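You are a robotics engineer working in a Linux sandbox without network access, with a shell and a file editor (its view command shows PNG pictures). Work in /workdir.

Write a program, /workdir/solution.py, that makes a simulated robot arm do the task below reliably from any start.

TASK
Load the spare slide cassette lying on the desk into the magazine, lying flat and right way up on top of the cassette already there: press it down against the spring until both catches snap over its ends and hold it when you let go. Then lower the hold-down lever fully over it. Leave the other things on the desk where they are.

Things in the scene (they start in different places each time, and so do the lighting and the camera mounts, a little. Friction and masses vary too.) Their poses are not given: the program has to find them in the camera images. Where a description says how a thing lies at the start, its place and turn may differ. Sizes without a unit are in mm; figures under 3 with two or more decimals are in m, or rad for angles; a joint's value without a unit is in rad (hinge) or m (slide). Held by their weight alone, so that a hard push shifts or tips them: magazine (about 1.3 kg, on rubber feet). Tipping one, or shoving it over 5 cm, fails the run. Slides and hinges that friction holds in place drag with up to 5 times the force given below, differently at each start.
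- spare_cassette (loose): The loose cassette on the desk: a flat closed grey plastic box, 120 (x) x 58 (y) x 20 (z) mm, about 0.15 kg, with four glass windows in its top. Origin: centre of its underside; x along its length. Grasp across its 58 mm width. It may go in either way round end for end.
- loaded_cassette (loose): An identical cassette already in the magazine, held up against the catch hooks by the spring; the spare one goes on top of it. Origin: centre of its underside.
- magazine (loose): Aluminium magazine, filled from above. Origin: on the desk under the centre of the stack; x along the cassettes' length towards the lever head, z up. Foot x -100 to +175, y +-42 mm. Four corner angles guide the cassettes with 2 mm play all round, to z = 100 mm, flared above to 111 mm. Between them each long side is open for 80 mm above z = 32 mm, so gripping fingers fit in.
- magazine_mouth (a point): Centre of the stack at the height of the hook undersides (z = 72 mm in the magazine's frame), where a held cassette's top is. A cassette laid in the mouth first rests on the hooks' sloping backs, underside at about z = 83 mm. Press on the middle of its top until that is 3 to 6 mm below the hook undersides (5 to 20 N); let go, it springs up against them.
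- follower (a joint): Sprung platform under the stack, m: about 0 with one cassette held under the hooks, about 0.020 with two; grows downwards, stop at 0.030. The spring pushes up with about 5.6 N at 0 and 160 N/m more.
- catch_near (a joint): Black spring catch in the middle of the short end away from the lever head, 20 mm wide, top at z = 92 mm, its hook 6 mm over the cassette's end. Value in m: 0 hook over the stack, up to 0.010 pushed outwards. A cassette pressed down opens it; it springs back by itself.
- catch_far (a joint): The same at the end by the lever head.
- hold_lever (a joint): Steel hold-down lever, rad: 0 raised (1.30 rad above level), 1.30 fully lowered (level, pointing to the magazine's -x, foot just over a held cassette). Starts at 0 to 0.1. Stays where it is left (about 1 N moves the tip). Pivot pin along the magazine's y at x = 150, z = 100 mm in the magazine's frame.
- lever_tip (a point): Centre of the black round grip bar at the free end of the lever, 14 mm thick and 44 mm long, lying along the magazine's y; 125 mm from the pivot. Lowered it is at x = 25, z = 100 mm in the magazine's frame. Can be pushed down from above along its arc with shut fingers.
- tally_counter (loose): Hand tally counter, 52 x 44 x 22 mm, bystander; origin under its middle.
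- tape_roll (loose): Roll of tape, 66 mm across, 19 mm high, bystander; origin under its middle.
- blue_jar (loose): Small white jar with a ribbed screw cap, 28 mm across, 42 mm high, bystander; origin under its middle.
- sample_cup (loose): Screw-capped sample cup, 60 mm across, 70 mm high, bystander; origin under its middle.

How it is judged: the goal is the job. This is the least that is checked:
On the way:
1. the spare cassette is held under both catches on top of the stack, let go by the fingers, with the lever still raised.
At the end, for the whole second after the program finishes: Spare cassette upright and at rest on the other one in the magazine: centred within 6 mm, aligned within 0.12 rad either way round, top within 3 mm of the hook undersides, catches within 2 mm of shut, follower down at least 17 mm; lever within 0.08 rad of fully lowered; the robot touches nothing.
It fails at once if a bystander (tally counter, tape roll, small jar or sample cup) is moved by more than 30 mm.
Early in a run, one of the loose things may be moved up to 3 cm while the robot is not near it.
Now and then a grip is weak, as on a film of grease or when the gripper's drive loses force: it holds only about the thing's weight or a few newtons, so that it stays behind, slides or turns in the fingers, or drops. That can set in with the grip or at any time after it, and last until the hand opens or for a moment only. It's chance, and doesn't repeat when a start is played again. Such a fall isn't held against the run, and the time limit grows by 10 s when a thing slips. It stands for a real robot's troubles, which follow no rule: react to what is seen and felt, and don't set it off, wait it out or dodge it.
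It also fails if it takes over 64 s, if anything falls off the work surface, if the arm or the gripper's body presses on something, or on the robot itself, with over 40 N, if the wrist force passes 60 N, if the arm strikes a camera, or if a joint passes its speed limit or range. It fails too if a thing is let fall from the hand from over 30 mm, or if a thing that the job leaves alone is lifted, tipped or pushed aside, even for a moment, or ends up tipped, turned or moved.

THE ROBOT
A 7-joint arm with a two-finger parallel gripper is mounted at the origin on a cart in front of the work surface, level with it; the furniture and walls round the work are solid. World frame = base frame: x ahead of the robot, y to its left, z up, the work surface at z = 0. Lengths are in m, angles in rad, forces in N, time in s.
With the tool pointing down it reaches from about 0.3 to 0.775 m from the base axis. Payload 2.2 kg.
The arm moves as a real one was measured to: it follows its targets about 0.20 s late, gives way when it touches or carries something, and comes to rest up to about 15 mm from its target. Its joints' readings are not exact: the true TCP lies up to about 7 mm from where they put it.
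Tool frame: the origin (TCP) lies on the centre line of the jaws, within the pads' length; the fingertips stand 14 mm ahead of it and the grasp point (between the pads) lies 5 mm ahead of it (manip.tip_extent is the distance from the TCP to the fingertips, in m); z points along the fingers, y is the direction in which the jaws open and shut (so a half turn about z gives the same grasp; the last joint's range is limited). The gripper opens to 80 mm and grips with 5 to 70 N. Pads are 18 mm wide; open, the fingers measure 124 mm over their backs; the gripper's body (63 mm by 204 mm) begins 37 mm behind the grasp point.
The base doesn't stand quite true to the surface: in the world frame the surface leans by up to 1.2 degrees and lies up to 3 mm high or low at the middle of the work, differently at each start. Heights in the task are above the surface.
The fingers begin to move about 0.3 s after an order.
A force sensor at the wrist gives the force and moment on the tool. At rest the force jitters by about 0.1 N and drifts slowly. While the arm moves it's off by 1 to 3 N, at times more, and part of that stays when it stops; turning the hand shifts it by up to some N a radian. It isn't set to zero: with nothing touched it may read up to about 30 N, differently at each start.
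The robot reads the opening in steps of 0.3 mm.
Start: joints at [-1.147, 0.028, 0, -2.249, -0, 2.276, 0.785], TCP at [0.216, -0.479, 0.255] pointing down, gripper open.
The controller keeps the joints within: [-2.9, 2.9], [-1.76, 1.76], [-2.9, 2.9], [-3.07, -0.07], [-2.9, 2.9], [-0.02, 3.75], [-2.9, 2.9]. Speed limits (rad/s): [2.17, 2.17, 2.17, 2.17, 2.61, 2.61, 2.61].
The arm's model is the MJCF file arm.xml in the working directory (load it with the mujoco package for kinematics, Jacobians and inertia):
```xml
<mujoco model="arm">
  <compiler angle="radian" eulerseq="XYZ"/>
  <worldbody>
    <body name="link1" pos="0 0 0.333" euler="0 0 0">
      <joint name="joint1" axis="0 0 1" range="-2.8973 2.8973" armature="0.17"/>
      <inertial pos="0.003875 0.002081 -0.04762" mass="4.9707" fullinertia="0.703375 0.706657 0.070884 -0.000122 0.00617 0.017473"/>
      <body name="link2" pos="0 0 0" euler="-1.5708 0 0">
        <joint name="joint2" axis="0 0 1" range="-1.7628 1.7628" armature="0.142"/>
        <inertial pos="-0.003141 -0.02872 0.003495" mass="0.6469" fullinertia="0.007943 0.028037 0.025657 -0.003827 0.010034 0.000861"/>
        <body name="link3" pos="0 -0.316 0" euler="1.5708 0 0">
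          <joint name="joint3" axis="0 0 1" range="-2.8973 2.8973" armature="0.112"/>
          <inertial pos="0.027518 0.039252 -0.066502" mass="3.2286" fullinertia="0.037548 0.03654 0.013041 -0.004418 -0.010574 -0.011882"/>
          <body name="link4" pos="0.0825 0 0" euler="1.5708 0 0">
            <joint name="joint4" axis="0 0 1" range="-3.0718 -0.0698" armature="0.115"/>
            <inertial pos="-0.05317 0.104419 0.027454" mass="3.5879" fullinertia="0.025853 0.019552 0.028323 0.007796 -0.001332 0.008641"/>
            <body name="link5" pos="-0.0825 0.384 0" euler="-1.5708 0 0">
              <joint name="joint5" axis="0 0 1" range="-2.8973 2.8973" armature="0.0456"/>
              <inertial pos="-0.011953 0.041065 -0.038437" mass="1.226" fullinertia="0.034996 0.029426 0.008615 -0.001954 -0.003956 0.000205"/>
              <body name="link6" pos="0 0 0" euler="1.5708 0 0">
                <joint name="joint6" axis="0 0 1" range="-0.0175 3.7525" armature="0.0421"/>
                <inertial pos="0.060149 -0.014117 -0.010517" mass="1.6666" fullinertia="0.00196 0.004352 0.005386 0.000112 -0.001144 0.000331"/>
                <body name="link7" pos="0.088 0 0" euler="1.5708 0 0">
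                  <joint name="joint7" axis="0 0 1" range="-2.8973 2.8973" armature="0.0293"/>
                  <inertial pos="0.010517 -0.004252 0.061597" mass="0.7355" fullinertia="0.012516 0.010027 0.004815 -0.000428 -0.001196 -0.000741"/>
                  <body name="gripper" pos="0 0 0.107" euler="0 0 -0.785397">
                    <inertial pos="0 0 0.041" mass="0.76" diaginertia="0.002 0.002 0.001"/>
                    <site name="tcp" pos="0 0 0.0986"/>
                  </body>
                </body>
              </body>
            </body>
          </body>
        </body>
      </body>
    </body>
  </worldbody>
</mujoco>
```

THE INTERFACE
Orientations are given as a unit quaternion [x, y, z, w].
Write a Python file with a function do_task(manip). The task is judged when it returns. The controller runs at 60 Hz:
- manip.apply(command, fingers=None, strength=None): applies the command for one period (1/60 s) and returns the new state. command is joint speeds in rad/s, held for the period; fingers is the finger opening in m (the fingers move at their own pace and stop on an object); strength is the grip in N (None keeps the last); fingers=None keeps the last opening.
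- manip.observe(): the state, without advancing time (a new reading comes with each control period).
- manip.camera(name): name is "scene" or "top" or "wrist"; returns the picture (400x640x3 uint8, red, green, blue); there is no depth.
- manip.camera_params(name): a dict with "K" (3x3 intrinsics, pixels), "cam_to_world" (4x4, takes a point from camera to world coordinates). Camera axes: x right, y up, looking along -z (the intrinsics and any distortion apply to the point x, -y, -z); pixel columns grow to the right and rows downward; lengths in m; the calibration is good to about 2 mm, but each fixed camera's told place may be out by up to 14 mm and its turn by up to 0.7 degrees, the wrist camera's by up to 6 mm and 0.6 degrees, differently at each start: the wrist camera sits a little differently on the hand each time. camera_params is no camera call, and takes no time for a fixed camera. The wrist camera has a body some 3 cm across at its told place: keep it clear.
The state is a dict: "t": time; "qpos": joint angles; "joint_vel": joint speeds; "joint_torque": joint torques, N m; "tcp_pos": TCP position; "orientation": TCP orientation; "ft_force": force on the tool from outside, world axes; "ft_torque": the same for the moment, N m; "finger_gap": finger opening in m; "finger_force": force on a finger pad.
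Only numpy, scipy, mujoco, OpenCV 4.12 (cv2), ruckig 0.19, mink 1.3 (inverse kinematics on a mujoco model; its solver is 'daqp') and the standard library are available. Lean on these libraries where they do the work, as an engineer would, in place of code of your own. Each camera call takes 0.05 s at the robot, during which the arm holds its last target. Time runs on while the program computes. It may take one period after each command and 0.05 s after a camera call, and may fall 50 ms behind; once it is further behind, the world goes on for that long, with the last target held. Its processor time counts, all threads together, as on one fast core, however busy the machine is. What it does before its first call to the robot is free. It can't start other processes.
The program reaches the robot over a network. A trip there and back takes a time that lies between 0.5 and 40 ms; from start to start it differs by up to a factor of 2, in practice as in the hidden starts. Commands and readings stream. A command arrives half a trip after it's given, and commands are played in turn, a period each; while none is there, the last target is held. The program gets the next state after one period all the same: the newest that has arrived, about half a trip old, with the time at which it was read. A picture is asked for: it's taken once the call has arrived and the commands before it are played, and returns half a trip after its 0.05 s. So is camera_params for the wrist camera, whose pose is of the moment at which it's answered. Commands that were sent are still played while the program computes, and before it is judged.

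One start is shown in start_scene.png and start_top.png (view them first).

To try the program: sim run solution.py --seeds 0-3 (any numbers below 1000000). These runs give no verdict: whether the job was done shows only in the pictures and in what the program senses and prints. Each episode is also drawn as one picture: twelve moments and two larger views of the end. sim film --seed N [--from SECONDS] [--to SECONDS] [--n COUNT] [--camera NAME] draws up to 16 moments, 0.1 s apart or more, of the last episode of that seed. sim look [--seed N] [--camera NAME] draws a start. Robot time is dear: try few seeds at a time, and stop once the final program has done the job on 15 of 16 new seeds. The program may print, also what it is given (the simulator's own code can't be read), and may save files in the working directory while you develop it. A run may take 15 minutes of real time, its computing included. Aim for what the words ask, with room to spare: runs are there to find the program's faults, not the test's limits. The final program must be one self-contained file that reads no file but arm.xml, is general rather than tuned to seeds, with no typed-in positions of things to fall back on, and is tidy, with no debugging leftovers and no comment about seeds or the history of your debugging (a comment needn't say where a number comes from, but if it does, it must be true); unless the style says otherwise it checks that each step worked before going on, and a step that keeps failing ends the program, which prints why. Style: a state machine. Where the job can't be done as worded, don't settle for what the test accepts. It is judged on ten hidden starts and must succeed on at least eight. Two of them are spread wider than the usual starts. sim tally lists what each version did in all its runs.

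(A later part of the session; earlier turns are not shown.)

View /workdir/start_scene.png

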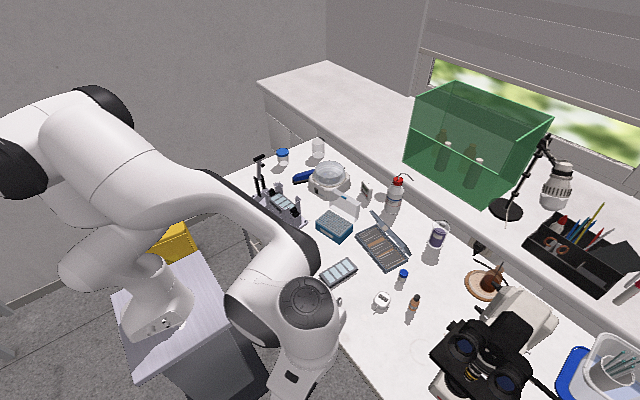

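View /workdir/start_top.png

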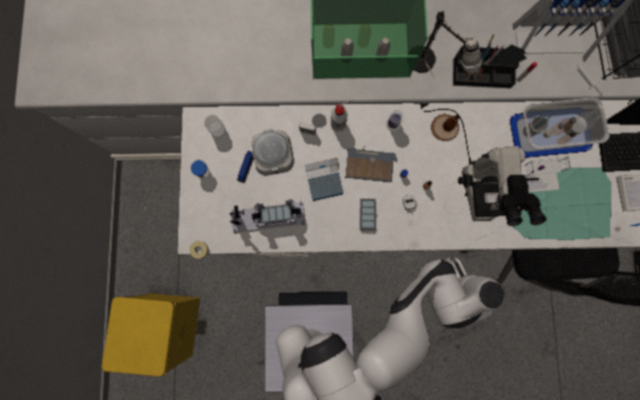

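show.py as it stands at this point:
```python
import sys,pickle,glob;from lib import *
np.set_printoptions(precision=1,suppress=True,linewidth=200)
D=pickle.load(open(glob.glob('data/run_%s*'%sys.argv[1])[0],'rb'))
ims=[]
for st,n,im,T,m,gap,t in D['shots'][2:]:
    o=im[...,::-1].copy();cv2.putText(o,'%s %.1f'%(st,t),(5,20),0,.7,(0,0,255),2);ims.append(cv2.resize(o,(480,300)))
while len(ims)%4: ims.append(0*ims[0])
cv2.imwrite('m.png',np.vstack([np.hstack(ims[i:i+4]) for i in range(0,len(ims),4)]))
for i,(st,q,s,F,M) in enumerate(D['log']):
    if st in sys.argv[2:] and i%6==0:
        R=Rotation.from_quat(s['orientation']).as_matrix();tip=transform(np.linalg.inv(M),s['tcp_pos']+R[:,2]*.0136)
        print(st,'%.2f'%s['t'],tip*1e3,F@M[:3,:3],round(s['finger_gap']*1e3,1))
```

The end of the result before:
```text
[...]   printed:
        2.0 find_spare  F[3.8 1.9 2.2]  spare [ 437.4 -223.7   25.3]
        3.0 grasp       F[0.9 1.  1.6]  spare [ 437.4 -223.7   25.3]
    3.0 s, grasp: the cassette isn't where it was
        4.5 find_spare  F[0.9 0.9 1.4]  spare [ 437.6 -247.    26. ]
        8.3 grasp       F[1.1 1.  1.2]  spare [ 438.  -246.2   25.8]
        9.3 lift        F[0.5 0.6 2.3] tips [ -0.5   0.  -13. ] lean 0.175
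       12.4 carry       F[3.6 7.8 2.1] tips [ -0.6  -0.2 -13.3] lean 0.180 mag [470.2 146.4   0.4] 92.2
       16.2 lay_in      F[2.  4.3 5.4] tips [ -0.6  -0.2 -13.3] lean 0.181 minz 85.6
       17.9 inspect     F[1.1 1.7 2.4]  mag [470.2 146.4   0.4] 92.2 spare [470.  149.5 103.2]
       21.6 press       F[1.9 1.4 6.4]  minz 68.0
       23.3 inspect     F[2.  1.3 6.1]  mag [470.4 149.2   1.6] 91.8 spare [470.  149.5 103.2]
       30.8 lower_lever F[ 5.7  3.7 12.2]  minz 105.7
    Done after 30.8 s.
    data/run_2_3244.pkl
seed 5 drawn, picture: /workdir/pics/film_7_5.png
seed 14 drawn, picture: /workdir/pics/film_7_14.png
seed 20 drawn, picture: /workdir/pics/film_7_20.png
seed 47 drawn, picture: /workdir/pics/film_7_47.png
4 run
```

```bash
cd /workdir; python show.py 1_ ; cp m.png m1.png; python show.py 4_ grasp | head -70; sim film --seed 5 --from 2.2 --to 8.2 --n 12 --camera scene;  sim film --seed 14 --from 6.5 --to 7.4 --n 4 --camera scene
```

View /workdir/m1.png

View /workdir/m.png

```text
grasp 2.30 [-169.3   55.2  152.3] [-0.   0.1  0.1] 70.9
grasp 2.40 [-169.3   55.2  152.2] [-0.1  0.1  0.2] 70.9
grasp 2.50 [-169.6   53.3  149.9] [-0.3  0.5  0.9] 70.9
grasp 2.60 [-170.2   49.2  141.8] [-0.2  0.2  1.5] 70.9
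grasp 2.70 [-171.4   43.6  129.3] [ 0.1 -0.2  1.3] 70.9
grasp 2.80 [-173.1   37.7  115.7] [ 0.1 -0.3  0.4] 70.9
grasp 2.90 [-174.5   33.1  104.3] [-0.1 -0.4 -0.2] 70.9
grasp 3.00 [-175.1   30.8   97.9] [-0.3 -1.1 -0.4] 70.9
grasp 3.10 [-175.2   30.1   94.9] [-0.2 -0.4 -0.1] 70.9
grasp 3.20 [-175.2   30.1   93.2] [-0.2 -0.   0.2] 70.9
grasp 3.36 [-175.2   30.    93.2] [-0.   0.1 -0. ] 70.9
grasp 3.46 [-175.2   30.    93.3] [-0.   0.3  0. ] 70.9
grasp 3.56 [-175.2   30.    91.7] [0.  0.2 0.3] 70.9
grasp 3.66 [-175.3   30.2   84.3] [0.1 0.4 0.8] 70.9
grasp 3.76 [-175.3   30.1   72.7] [ 0.5 -0.1  0.1] 70.9
grasp 3.86 [-174.9   30.1   60.7] [-0.1 -0.1 -0.5] 70.9
grasp 3.96 [-175.1   30.4   52.6] [ 0.3  0.1 -1.1] 70.9
grasp 4.06 [-175.2   30.5   49.1] [ 0.  -0.1 -0.2] 70.9
grasp 4.16 [-174.9   30.6   47. ] [0.1 0.1 0.1] 70.9
grasp 4.26 [-174.9   30.5   46.5] [ 0.1  0.1 -0.2] 70.9
grasp 4.42 [-174.9   30.5   46.6] [0.  0.  0.2] 70.9
grasp 4.53 [-174.9   30.5   46.4] [0.1 0.1 0.2] 70.9
grasp 4.62 [-175.2   30.    44.1] [-0.1  0.   0.6] 70.9
grasp 4.72 [-174.9   29.2   39.6] [ 0.2 -0.3  0.3] 70.9
grasp 4.83 [-174.2   28.9   34. ] [0.2 0.1 0.2] 70.9
grasp 4.92 [-173.9   29.5   27.4] [ 0.6  0.5 -0.2] 70.9
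grasp 5.03 [-174.2   30.2   20.3] [ 0.5  0.6 -0.1] 70.9
grasp 5.12 [-174.3   30.6   13.3] [ 0.9  0.1 -0. ] 70.9
grasp 5.22 [-174.4   28.9   13.2] [-0.4  7.4 15.2] 70.9
grasp 8.28 [-171.3   50.1  154.9] [ 0.   0.1 -0. ] 70.9
grasp 8.38 [-171.3   50.2  154.8] [0.  0.1 0. ] 70.9
grasp 8.48 [-171.2   51.4  151.6] [ 0.1 -0.3  0.6] 70.9
grasp 8.58 [-170.9   53.5  141.7] [ 0.2 -0.3  1. ] 70.9
grasp 8.68 [-170.4   55.8  127.2] [ 0.6 -0.4  0.6] 70.9
grasp 8.78 [-169.9   57.8  112.5] [-0.3 -0.9 -0.4] 70.9
grasp 8.88 [-169.6   58.6  102.3] [-0.1 -0.2 -0.6] 70.9
grasp 8.98 [-169.2   58.8   97.9] [-0.2  0.1 -0.5] 70.9
grasp 9.08 [-168.7   59.1   95.5] [-0.3  0.2 -0. ] 70.9
grasp 9.18 [-168.6   59.6   94.6] [0.2 0.2 0.1] 70.9
grasp 9.35 [-168.7   59.1   94.9] [-0.  -0.1  0.1] 70.9
grasp 9.45 [-168.7   58.8   95.1] [-0.  -0.1  0.2] 70.9
grasp 9.55 [-168.2   58.6   94.1] [-0.4  0.1  0.3] 70.9
grasp 9.65 [-167.3   58.3   90. ] [-0.4  0.1  0.7] 70.9
grasp 9.75 [-166.4   58.    82.3] [-0.2 -0.3  0.7] 70.9
grasp 9.85 [-165.8   57.9   72.6] [-0.7 -0.1  0.2] 70.9
grasp 9.95 [-164.8   57.6   63. ] [-0.1  0.3 -0.2] 70.9
grasp 10.05 [-164.8   57.5   55.4] [-0.3  0.2 -0.6] 70.9
grasp 10.15 [-165.    57.5   50.9] [-0.2  0.  -0.5] 70.9
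grasp 10.25 [-165.1   57.5   48.9] [-0.2 -0.1 -0.6] 70.9
grasp 10.35 [-164.9   57.5   47.8] [-0.4 -0.  -0.6] 70.9
grasp 10.51 [-164.9   57.6   47.7] [-0.   0.1 -0. ] 70.9
grasp 10.61 [-164.9   57.5   47.7] [-0.1  0.1  0.1] 70.9
grasp 10.71 [-165.    57.9   46.2] [0.1 0.1 0.4] 70.9
grasp 10.81 [-165.9   57.9   41.9] [ 0.1 -0.1  0.5] 70.9
grasp 10.91 [-166.6   57.6   36.6] [-0.   0.2  0.2] 70.9
grasp 11.01 [-166.4   57.4   30.5] [-0.2  0.3  0.5] 70.9
grasp 11.11 [-165.6   57.4   23.6] [ 0.1 -0.1  0.6] 70.9
grasp 11.21 [-164.9   57.6   16.3] [ 0.2 -0.2 -0. ] 70.9
grasp 11.31 [-164.6   57.5    9.6] [ 0.1  0.1 -0.3] 70.9
grasp 11.41 [-164.7   57.2    5.7] [ 0.2  0.1 -0.8] 70.9
grasp 11.51 [-164.7   57.2    5.1] [ 0.2  0.3 -0.2] 70.9
grasp 11.61 [-164.7   56.7    5.7] [ 0.1  0.2 -0.1] 70.9
grasp 11.71 [-164.8   55.8    6.8] [0.1 0.2 0.4] 70.9
grasp 11.81 [-164.9   55.4    7.5] [-0.1  0.5  0.2] 70.9
grasp 11.91 [-164.9   55.5    7.5] [-0.3  0.6  0.1] 67.1
grasp 12.01 [-164.9   55.6    7.4] [-0.1  0.6  0. ] 57.9
picture: /workdir/pics/part_0_5.png
picture: /workdir/pics/part_1_14.png
```

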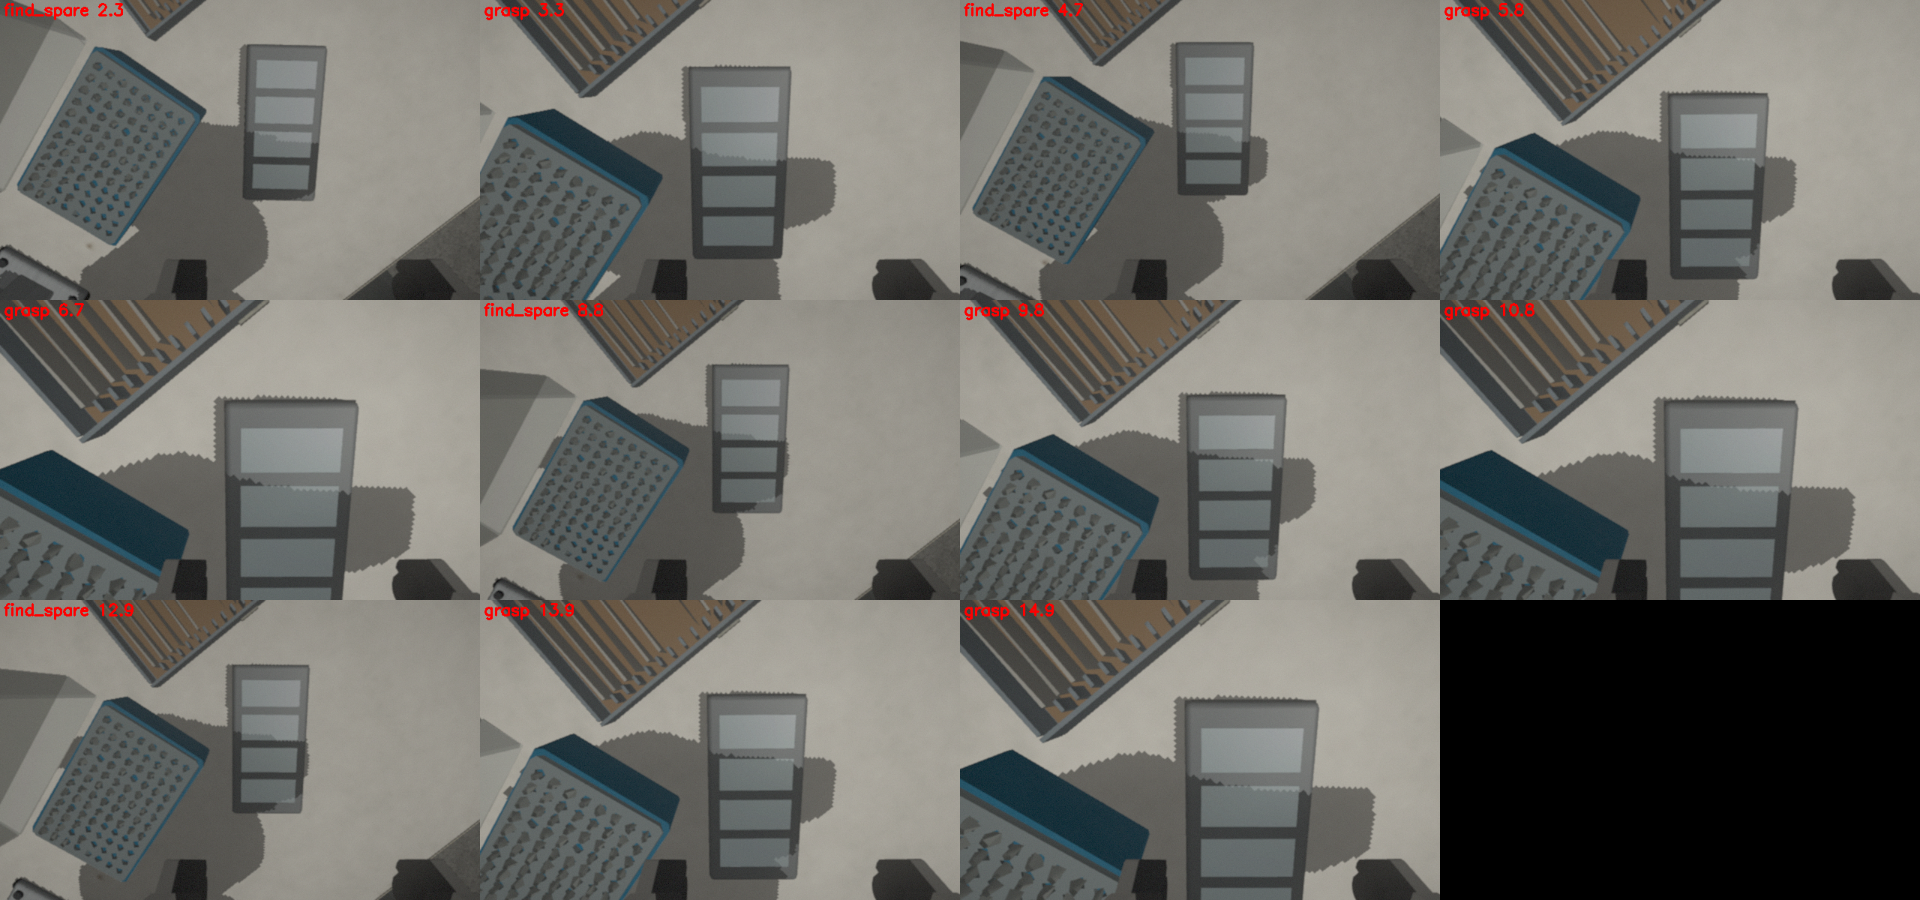

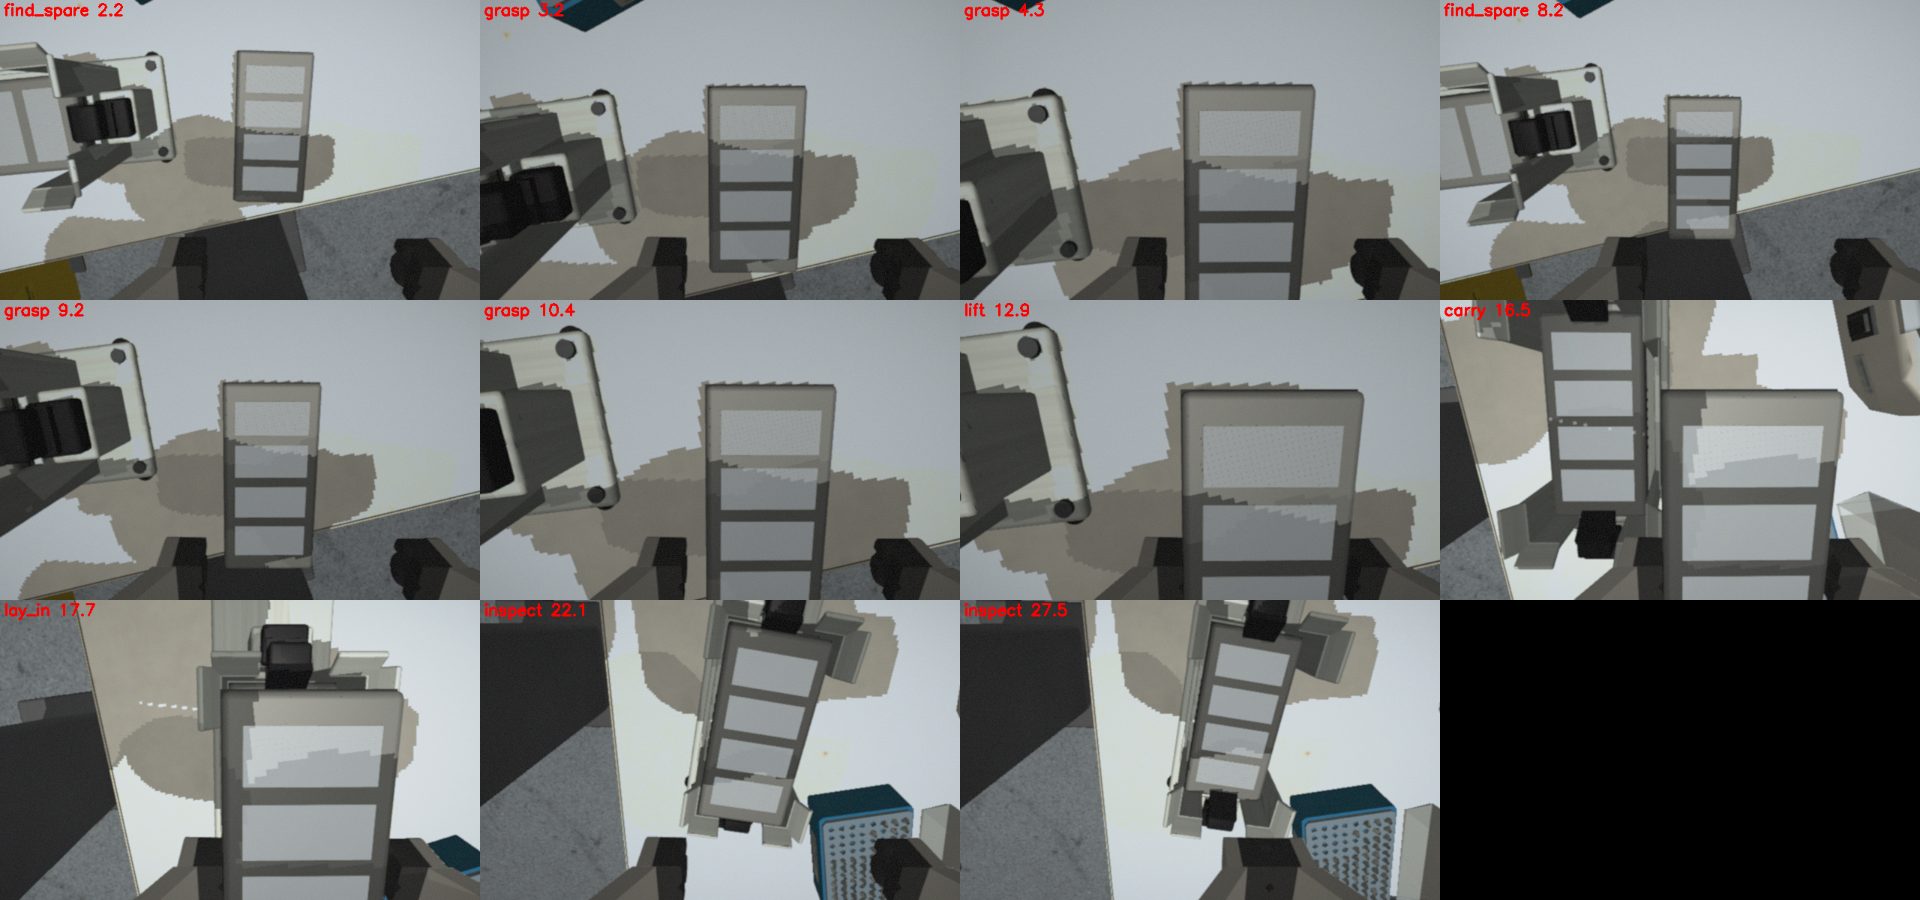

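View /workdir/pics/part_0_5.png

```bash
cd /workdir; python show.py 1_ grasp | awk '$2>6.6 && $2<7.5'; sim film --seed 5 --from 4.9 --to 8.2 --n 12 --camera wrist; python - <<'E'
import pickle,glob;from lib import *
np.set_printoptions(precision=2,suppress=True,linewidth=200)
for r,t0,t1 in (('1_',7.0,7.35),('4_',5.0,5.6)):
  D=pickle.load(open(glob.glob('data/run_%s*'%r)[0],'rb'));s0=None
  for st,q,s,F,M in D['log']:
    if t0<s['t']<t1:
        s0=s0 or s;R=Rotation.from_quat(s['orientation']).as_matrix()
        print(round(s['t'],2),s['tcp_pos']*1e3,(s['ft_force']-s0['ft_force'])@R,(s['ft_torque']-s0['ft_torque'])@R)
E
```

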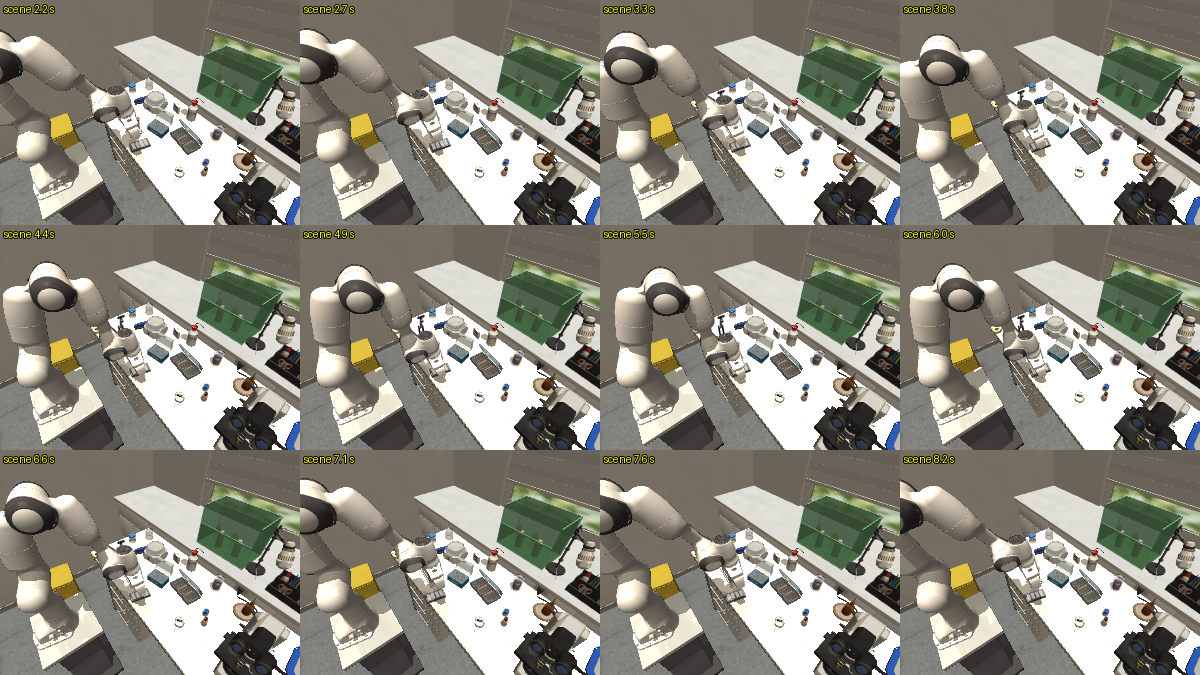

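```text
grasp 6.67 [-332.4   71.1   47.9] [ 0.  -0.1  0.3] 70.9
grasp 6.83 [-332.7   70.7   48.3] [-0.   0.   0.1] 70.9
grasp 6.93 [-332.8   70.6   48.3] [-0.1  0.1 -0. ] 70.9
grasp 7.03 [-332.7   71.    46.7] [0.  0.4 0.5] 70.9
grasp 7.13 [-332.8   71.2   42.4] [-0.3  0.4  0. ] 70.9
grasp 7.23 [-333.6   70.3   39.8] [0.3 2.3 6.2] 70.9
picture: /workdir/pics/part_2_5.png
7.02 [ 533.86 -176.94   65.13] [0. 0. 0.] [0. 0. 0.]
7.03 [ 533.79 -176.93   64.63] [-0.09 -0.26  0.68] [-0.01 -0.    0.02]
7.05 [ 533.72 -176.95   64.03] [-0.01  0.1   0.61] [-0.01 -0.01  0.01]
7.07 [ 533.67 -176.98   63.39] [0.13 0.14 0.88] [-0.02 -0.01  0.  ]
7.08 [ 533.64 -177.     62.7 ] [0.15 0.03 0.75] [-0.02 -0.    0.01]
7.1 [ 533.62 -177.03   61.96] [-0.09  0.01  0.45] [ 0. -0. -0.]
7.12 [ 533.6  -177.06   61.18] [0.19 0.13 0.6 ] [-0.   -0.    0.01]
7.13 [ 533.61 -177.09   60.4 ] [ 0.23 -0.09  0.51] [-0.01 -0.    0.01]
7.15 [ 533.62 -177.12   59.59] [ 0.51  0.12 -2.1 ] [ 0.1  -0.08  0.02]
7.17 [ 533.77 -177.17   58.91] [-0.6   1.55 -7.67] [ 0.11 -0.34 -0.03]
7.18 [ 534.04 -177.21   58.49] [-0.73  2.35 -8.98] [-0.03 -0.43 -0.08]
7.2 [ 534.23 -177.31   58.2 ] [-0.78  2.03 -8.4 ] [-0.01 -0.37 -0.07]
7.22 [ 534.41 -177.46   58.02] [-0.41  1.71 -7.69] [ 0.03 -0.29 -0.05]
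7.23 [ 534.57 -177.66   57.77] [ 2.29  0.14 -0.89] [-0.06  0.44  0.13]
7.25 [ 534.74 -177.93   57.39] [ 2.21  0.37 -1.87] [-0.03  0.32  0.08]
7.27 [ 534.92 -178.23   56.92] [ 1.95  1.1  -2.2 ] [-0.04  0.25  0.07]
7.28 [ 535.06 -178.51   56.34] [ 2.08  0.27 -1.19] [-0.04  0.23  0.04]
7.3 [ 534.9  -178.63   55.51] [ 4.83 -0.68 -2.14] [0.17 0.84 0.11]
7.32 [ 534.65 -178.83   54.87] [ 3.38  0.06 -0.6 ] [0.13 0.75 0.3 ]
7.33 [ 534.45 -179.08   54.52] [ 2.71 -0.35  1.18] [0.12 0.53 0.18]
5.01 [421.28 -97.98  36.18] [0. 0. 0.] [0. 0. 0.]
5.03 [421.17 -98.03  34.99] [ 0.05 -0.54  0.08] [0.01 0.01 0.01]
5.04 [421.06 -98.06  33.8 ] [ 0.53 -0.71  0.5 ] [ 0. -0. -0.]
5.06 [420.98 -98.1   32.64] [ 0.25 -0.42 -0.05] [-0.01  0.    0.  ]
5.08 [420.9  -98.11  31.45] [-0.07 -0.67  0.23] [-0.01  0.01 -0.01]
5.09 [420.84 -98.12  30.3 ] [ 0.15 -0.31  0.08] [-0.03  0.   -0.01]
5.11 [420.81 -98.09  29.14] [ 0.43 -0.5   0.16] [-0.02  0.01 -0.  ]
5.12 [420.81 -98.09  28.03] [ -1.71   0.65 -13.13] [ 1.37 -0.36  0.11]
5.14 [421.2  -98.17  27.53] [ -6.31   2.62 -27.14] [ 2.23 -1.07 -0.73]
5.16 [421.62 -98.25  27.54] [ -4.41   2.41 -18.86] [ 1.35 -0.75 -0.51]
5.17 [421.9  -98.3   27.62] [ -4.09   1.77 -14.8 ] [ 1.07 -0.63 -0.42]
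5.19 [422.08 -98.35  27.71] [ -3.63   1.4  -12.34] [ 0.91 -0.57 -0.36]
5.21 [422.22 -98.36  27.78] [ -2.61   1.17 -10.55] [ 0.79 -0.46 -0.31]
5.22 [422.31 -98.39  27.85] [-2.38  0.82 -9.48] [ 0.72 -0.4  -0.23]
5.24 [422.31 -98.4   27.86] [ -1.75   0.84 -10.57] [ 0.88 -0.3  -0.18]
5.26 [422.4  -98.43  27.99] [-1.52  0.4  -7.46] [ 0.66 -0.29 -0.16]
5.28 [422.44 -98.42  28.08] [-1.33  0.51 -5.62] [ 0.46 -0.23 -0.17]
5.29 [422.44 -98.44  28.15] [-0.73  0.24 -4.21] [ 0.38 -0.14 -0.1 ]
5.31 [422.44 -98.43  28.23] [-0.28  0.44 -3.68] [ 0.34 -0.14 -0.09]
5.33 [422.41 -98.42  28.29] [-0.18  0.19 -3.63] [ 0.31 -0.11 -0.08]
5.34 [422.35 -98.41  28.33] [-0.37  0.1  -3.06] [ 0.29 -0.1  -0.07]
5.36 [422.28 -98.4   28.35] [-0.2  -0.04 -3.1 ] [ 0.28 -0.07 -0.04]
5.38 [422.21 -98.38  28.37] [-0.14  0.07 -2.84] [ 0.27 -0.05 -0.02]
5.39 [422.16 -98.38  28.4 ] [ 0.51 -0.17 -1.99] [0.23 0.02 0.  ]
5.41 [422.09 -98.36  28.42] [ 0.75 -0.25 -1.87] [0.21 0.03 0.  ]
5.42 [422.07 -98.37  28.47] [ 0.29  0.09 -1.64] [ 0.19  0.01 -0.02]
5.44 [422.01 -98.34  28.5 ] [ 0.16  0.12 -1.31] [ 0.16 -0.01 -0.03]
5.46 [421.94 -98.31  28.52] [ 0.01  0.08 -1.09] [ 0.11 -0.04 -0.06]
5.47 [421.85 -98.27  28.54] [-0.03  0.49 -0.82] [ 0.09 -0.06 -0.04]
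5.49 [421.78 -98.24  28.58] [ 0.02  0.55 -0.71] [ 0.07 -0.05 -0.05]
5.51 [421.7  -98.21  28.62] [ 0.2   0.58 -0.65] [ 0.05 -0.03 -0.04]
5.53 [421.66 -98.21  28.7 ] [ 0.32  0.42 -0.15] [ 0.03 -0.02 -0.02]
5.54 [421.61 -98.24  28.8 ] [0.54 0.39 0.11] [ 0.01 -0.   -0.01]
5.56 [421.57 -98.27  28.91] [0.83 0.38 0.44] [-0.02  0.01 -0.  ]
5.58 [421.57 -98.34  29.07] [0.76 0.37 0.57] [-0.03  0.02  0.01]
5.59 [421.56 -98.42  29.24] [0.74 0.32 0.76] [-0.04  0.02 -0.  ]
```

View /workdir/pics/part_2_5.png

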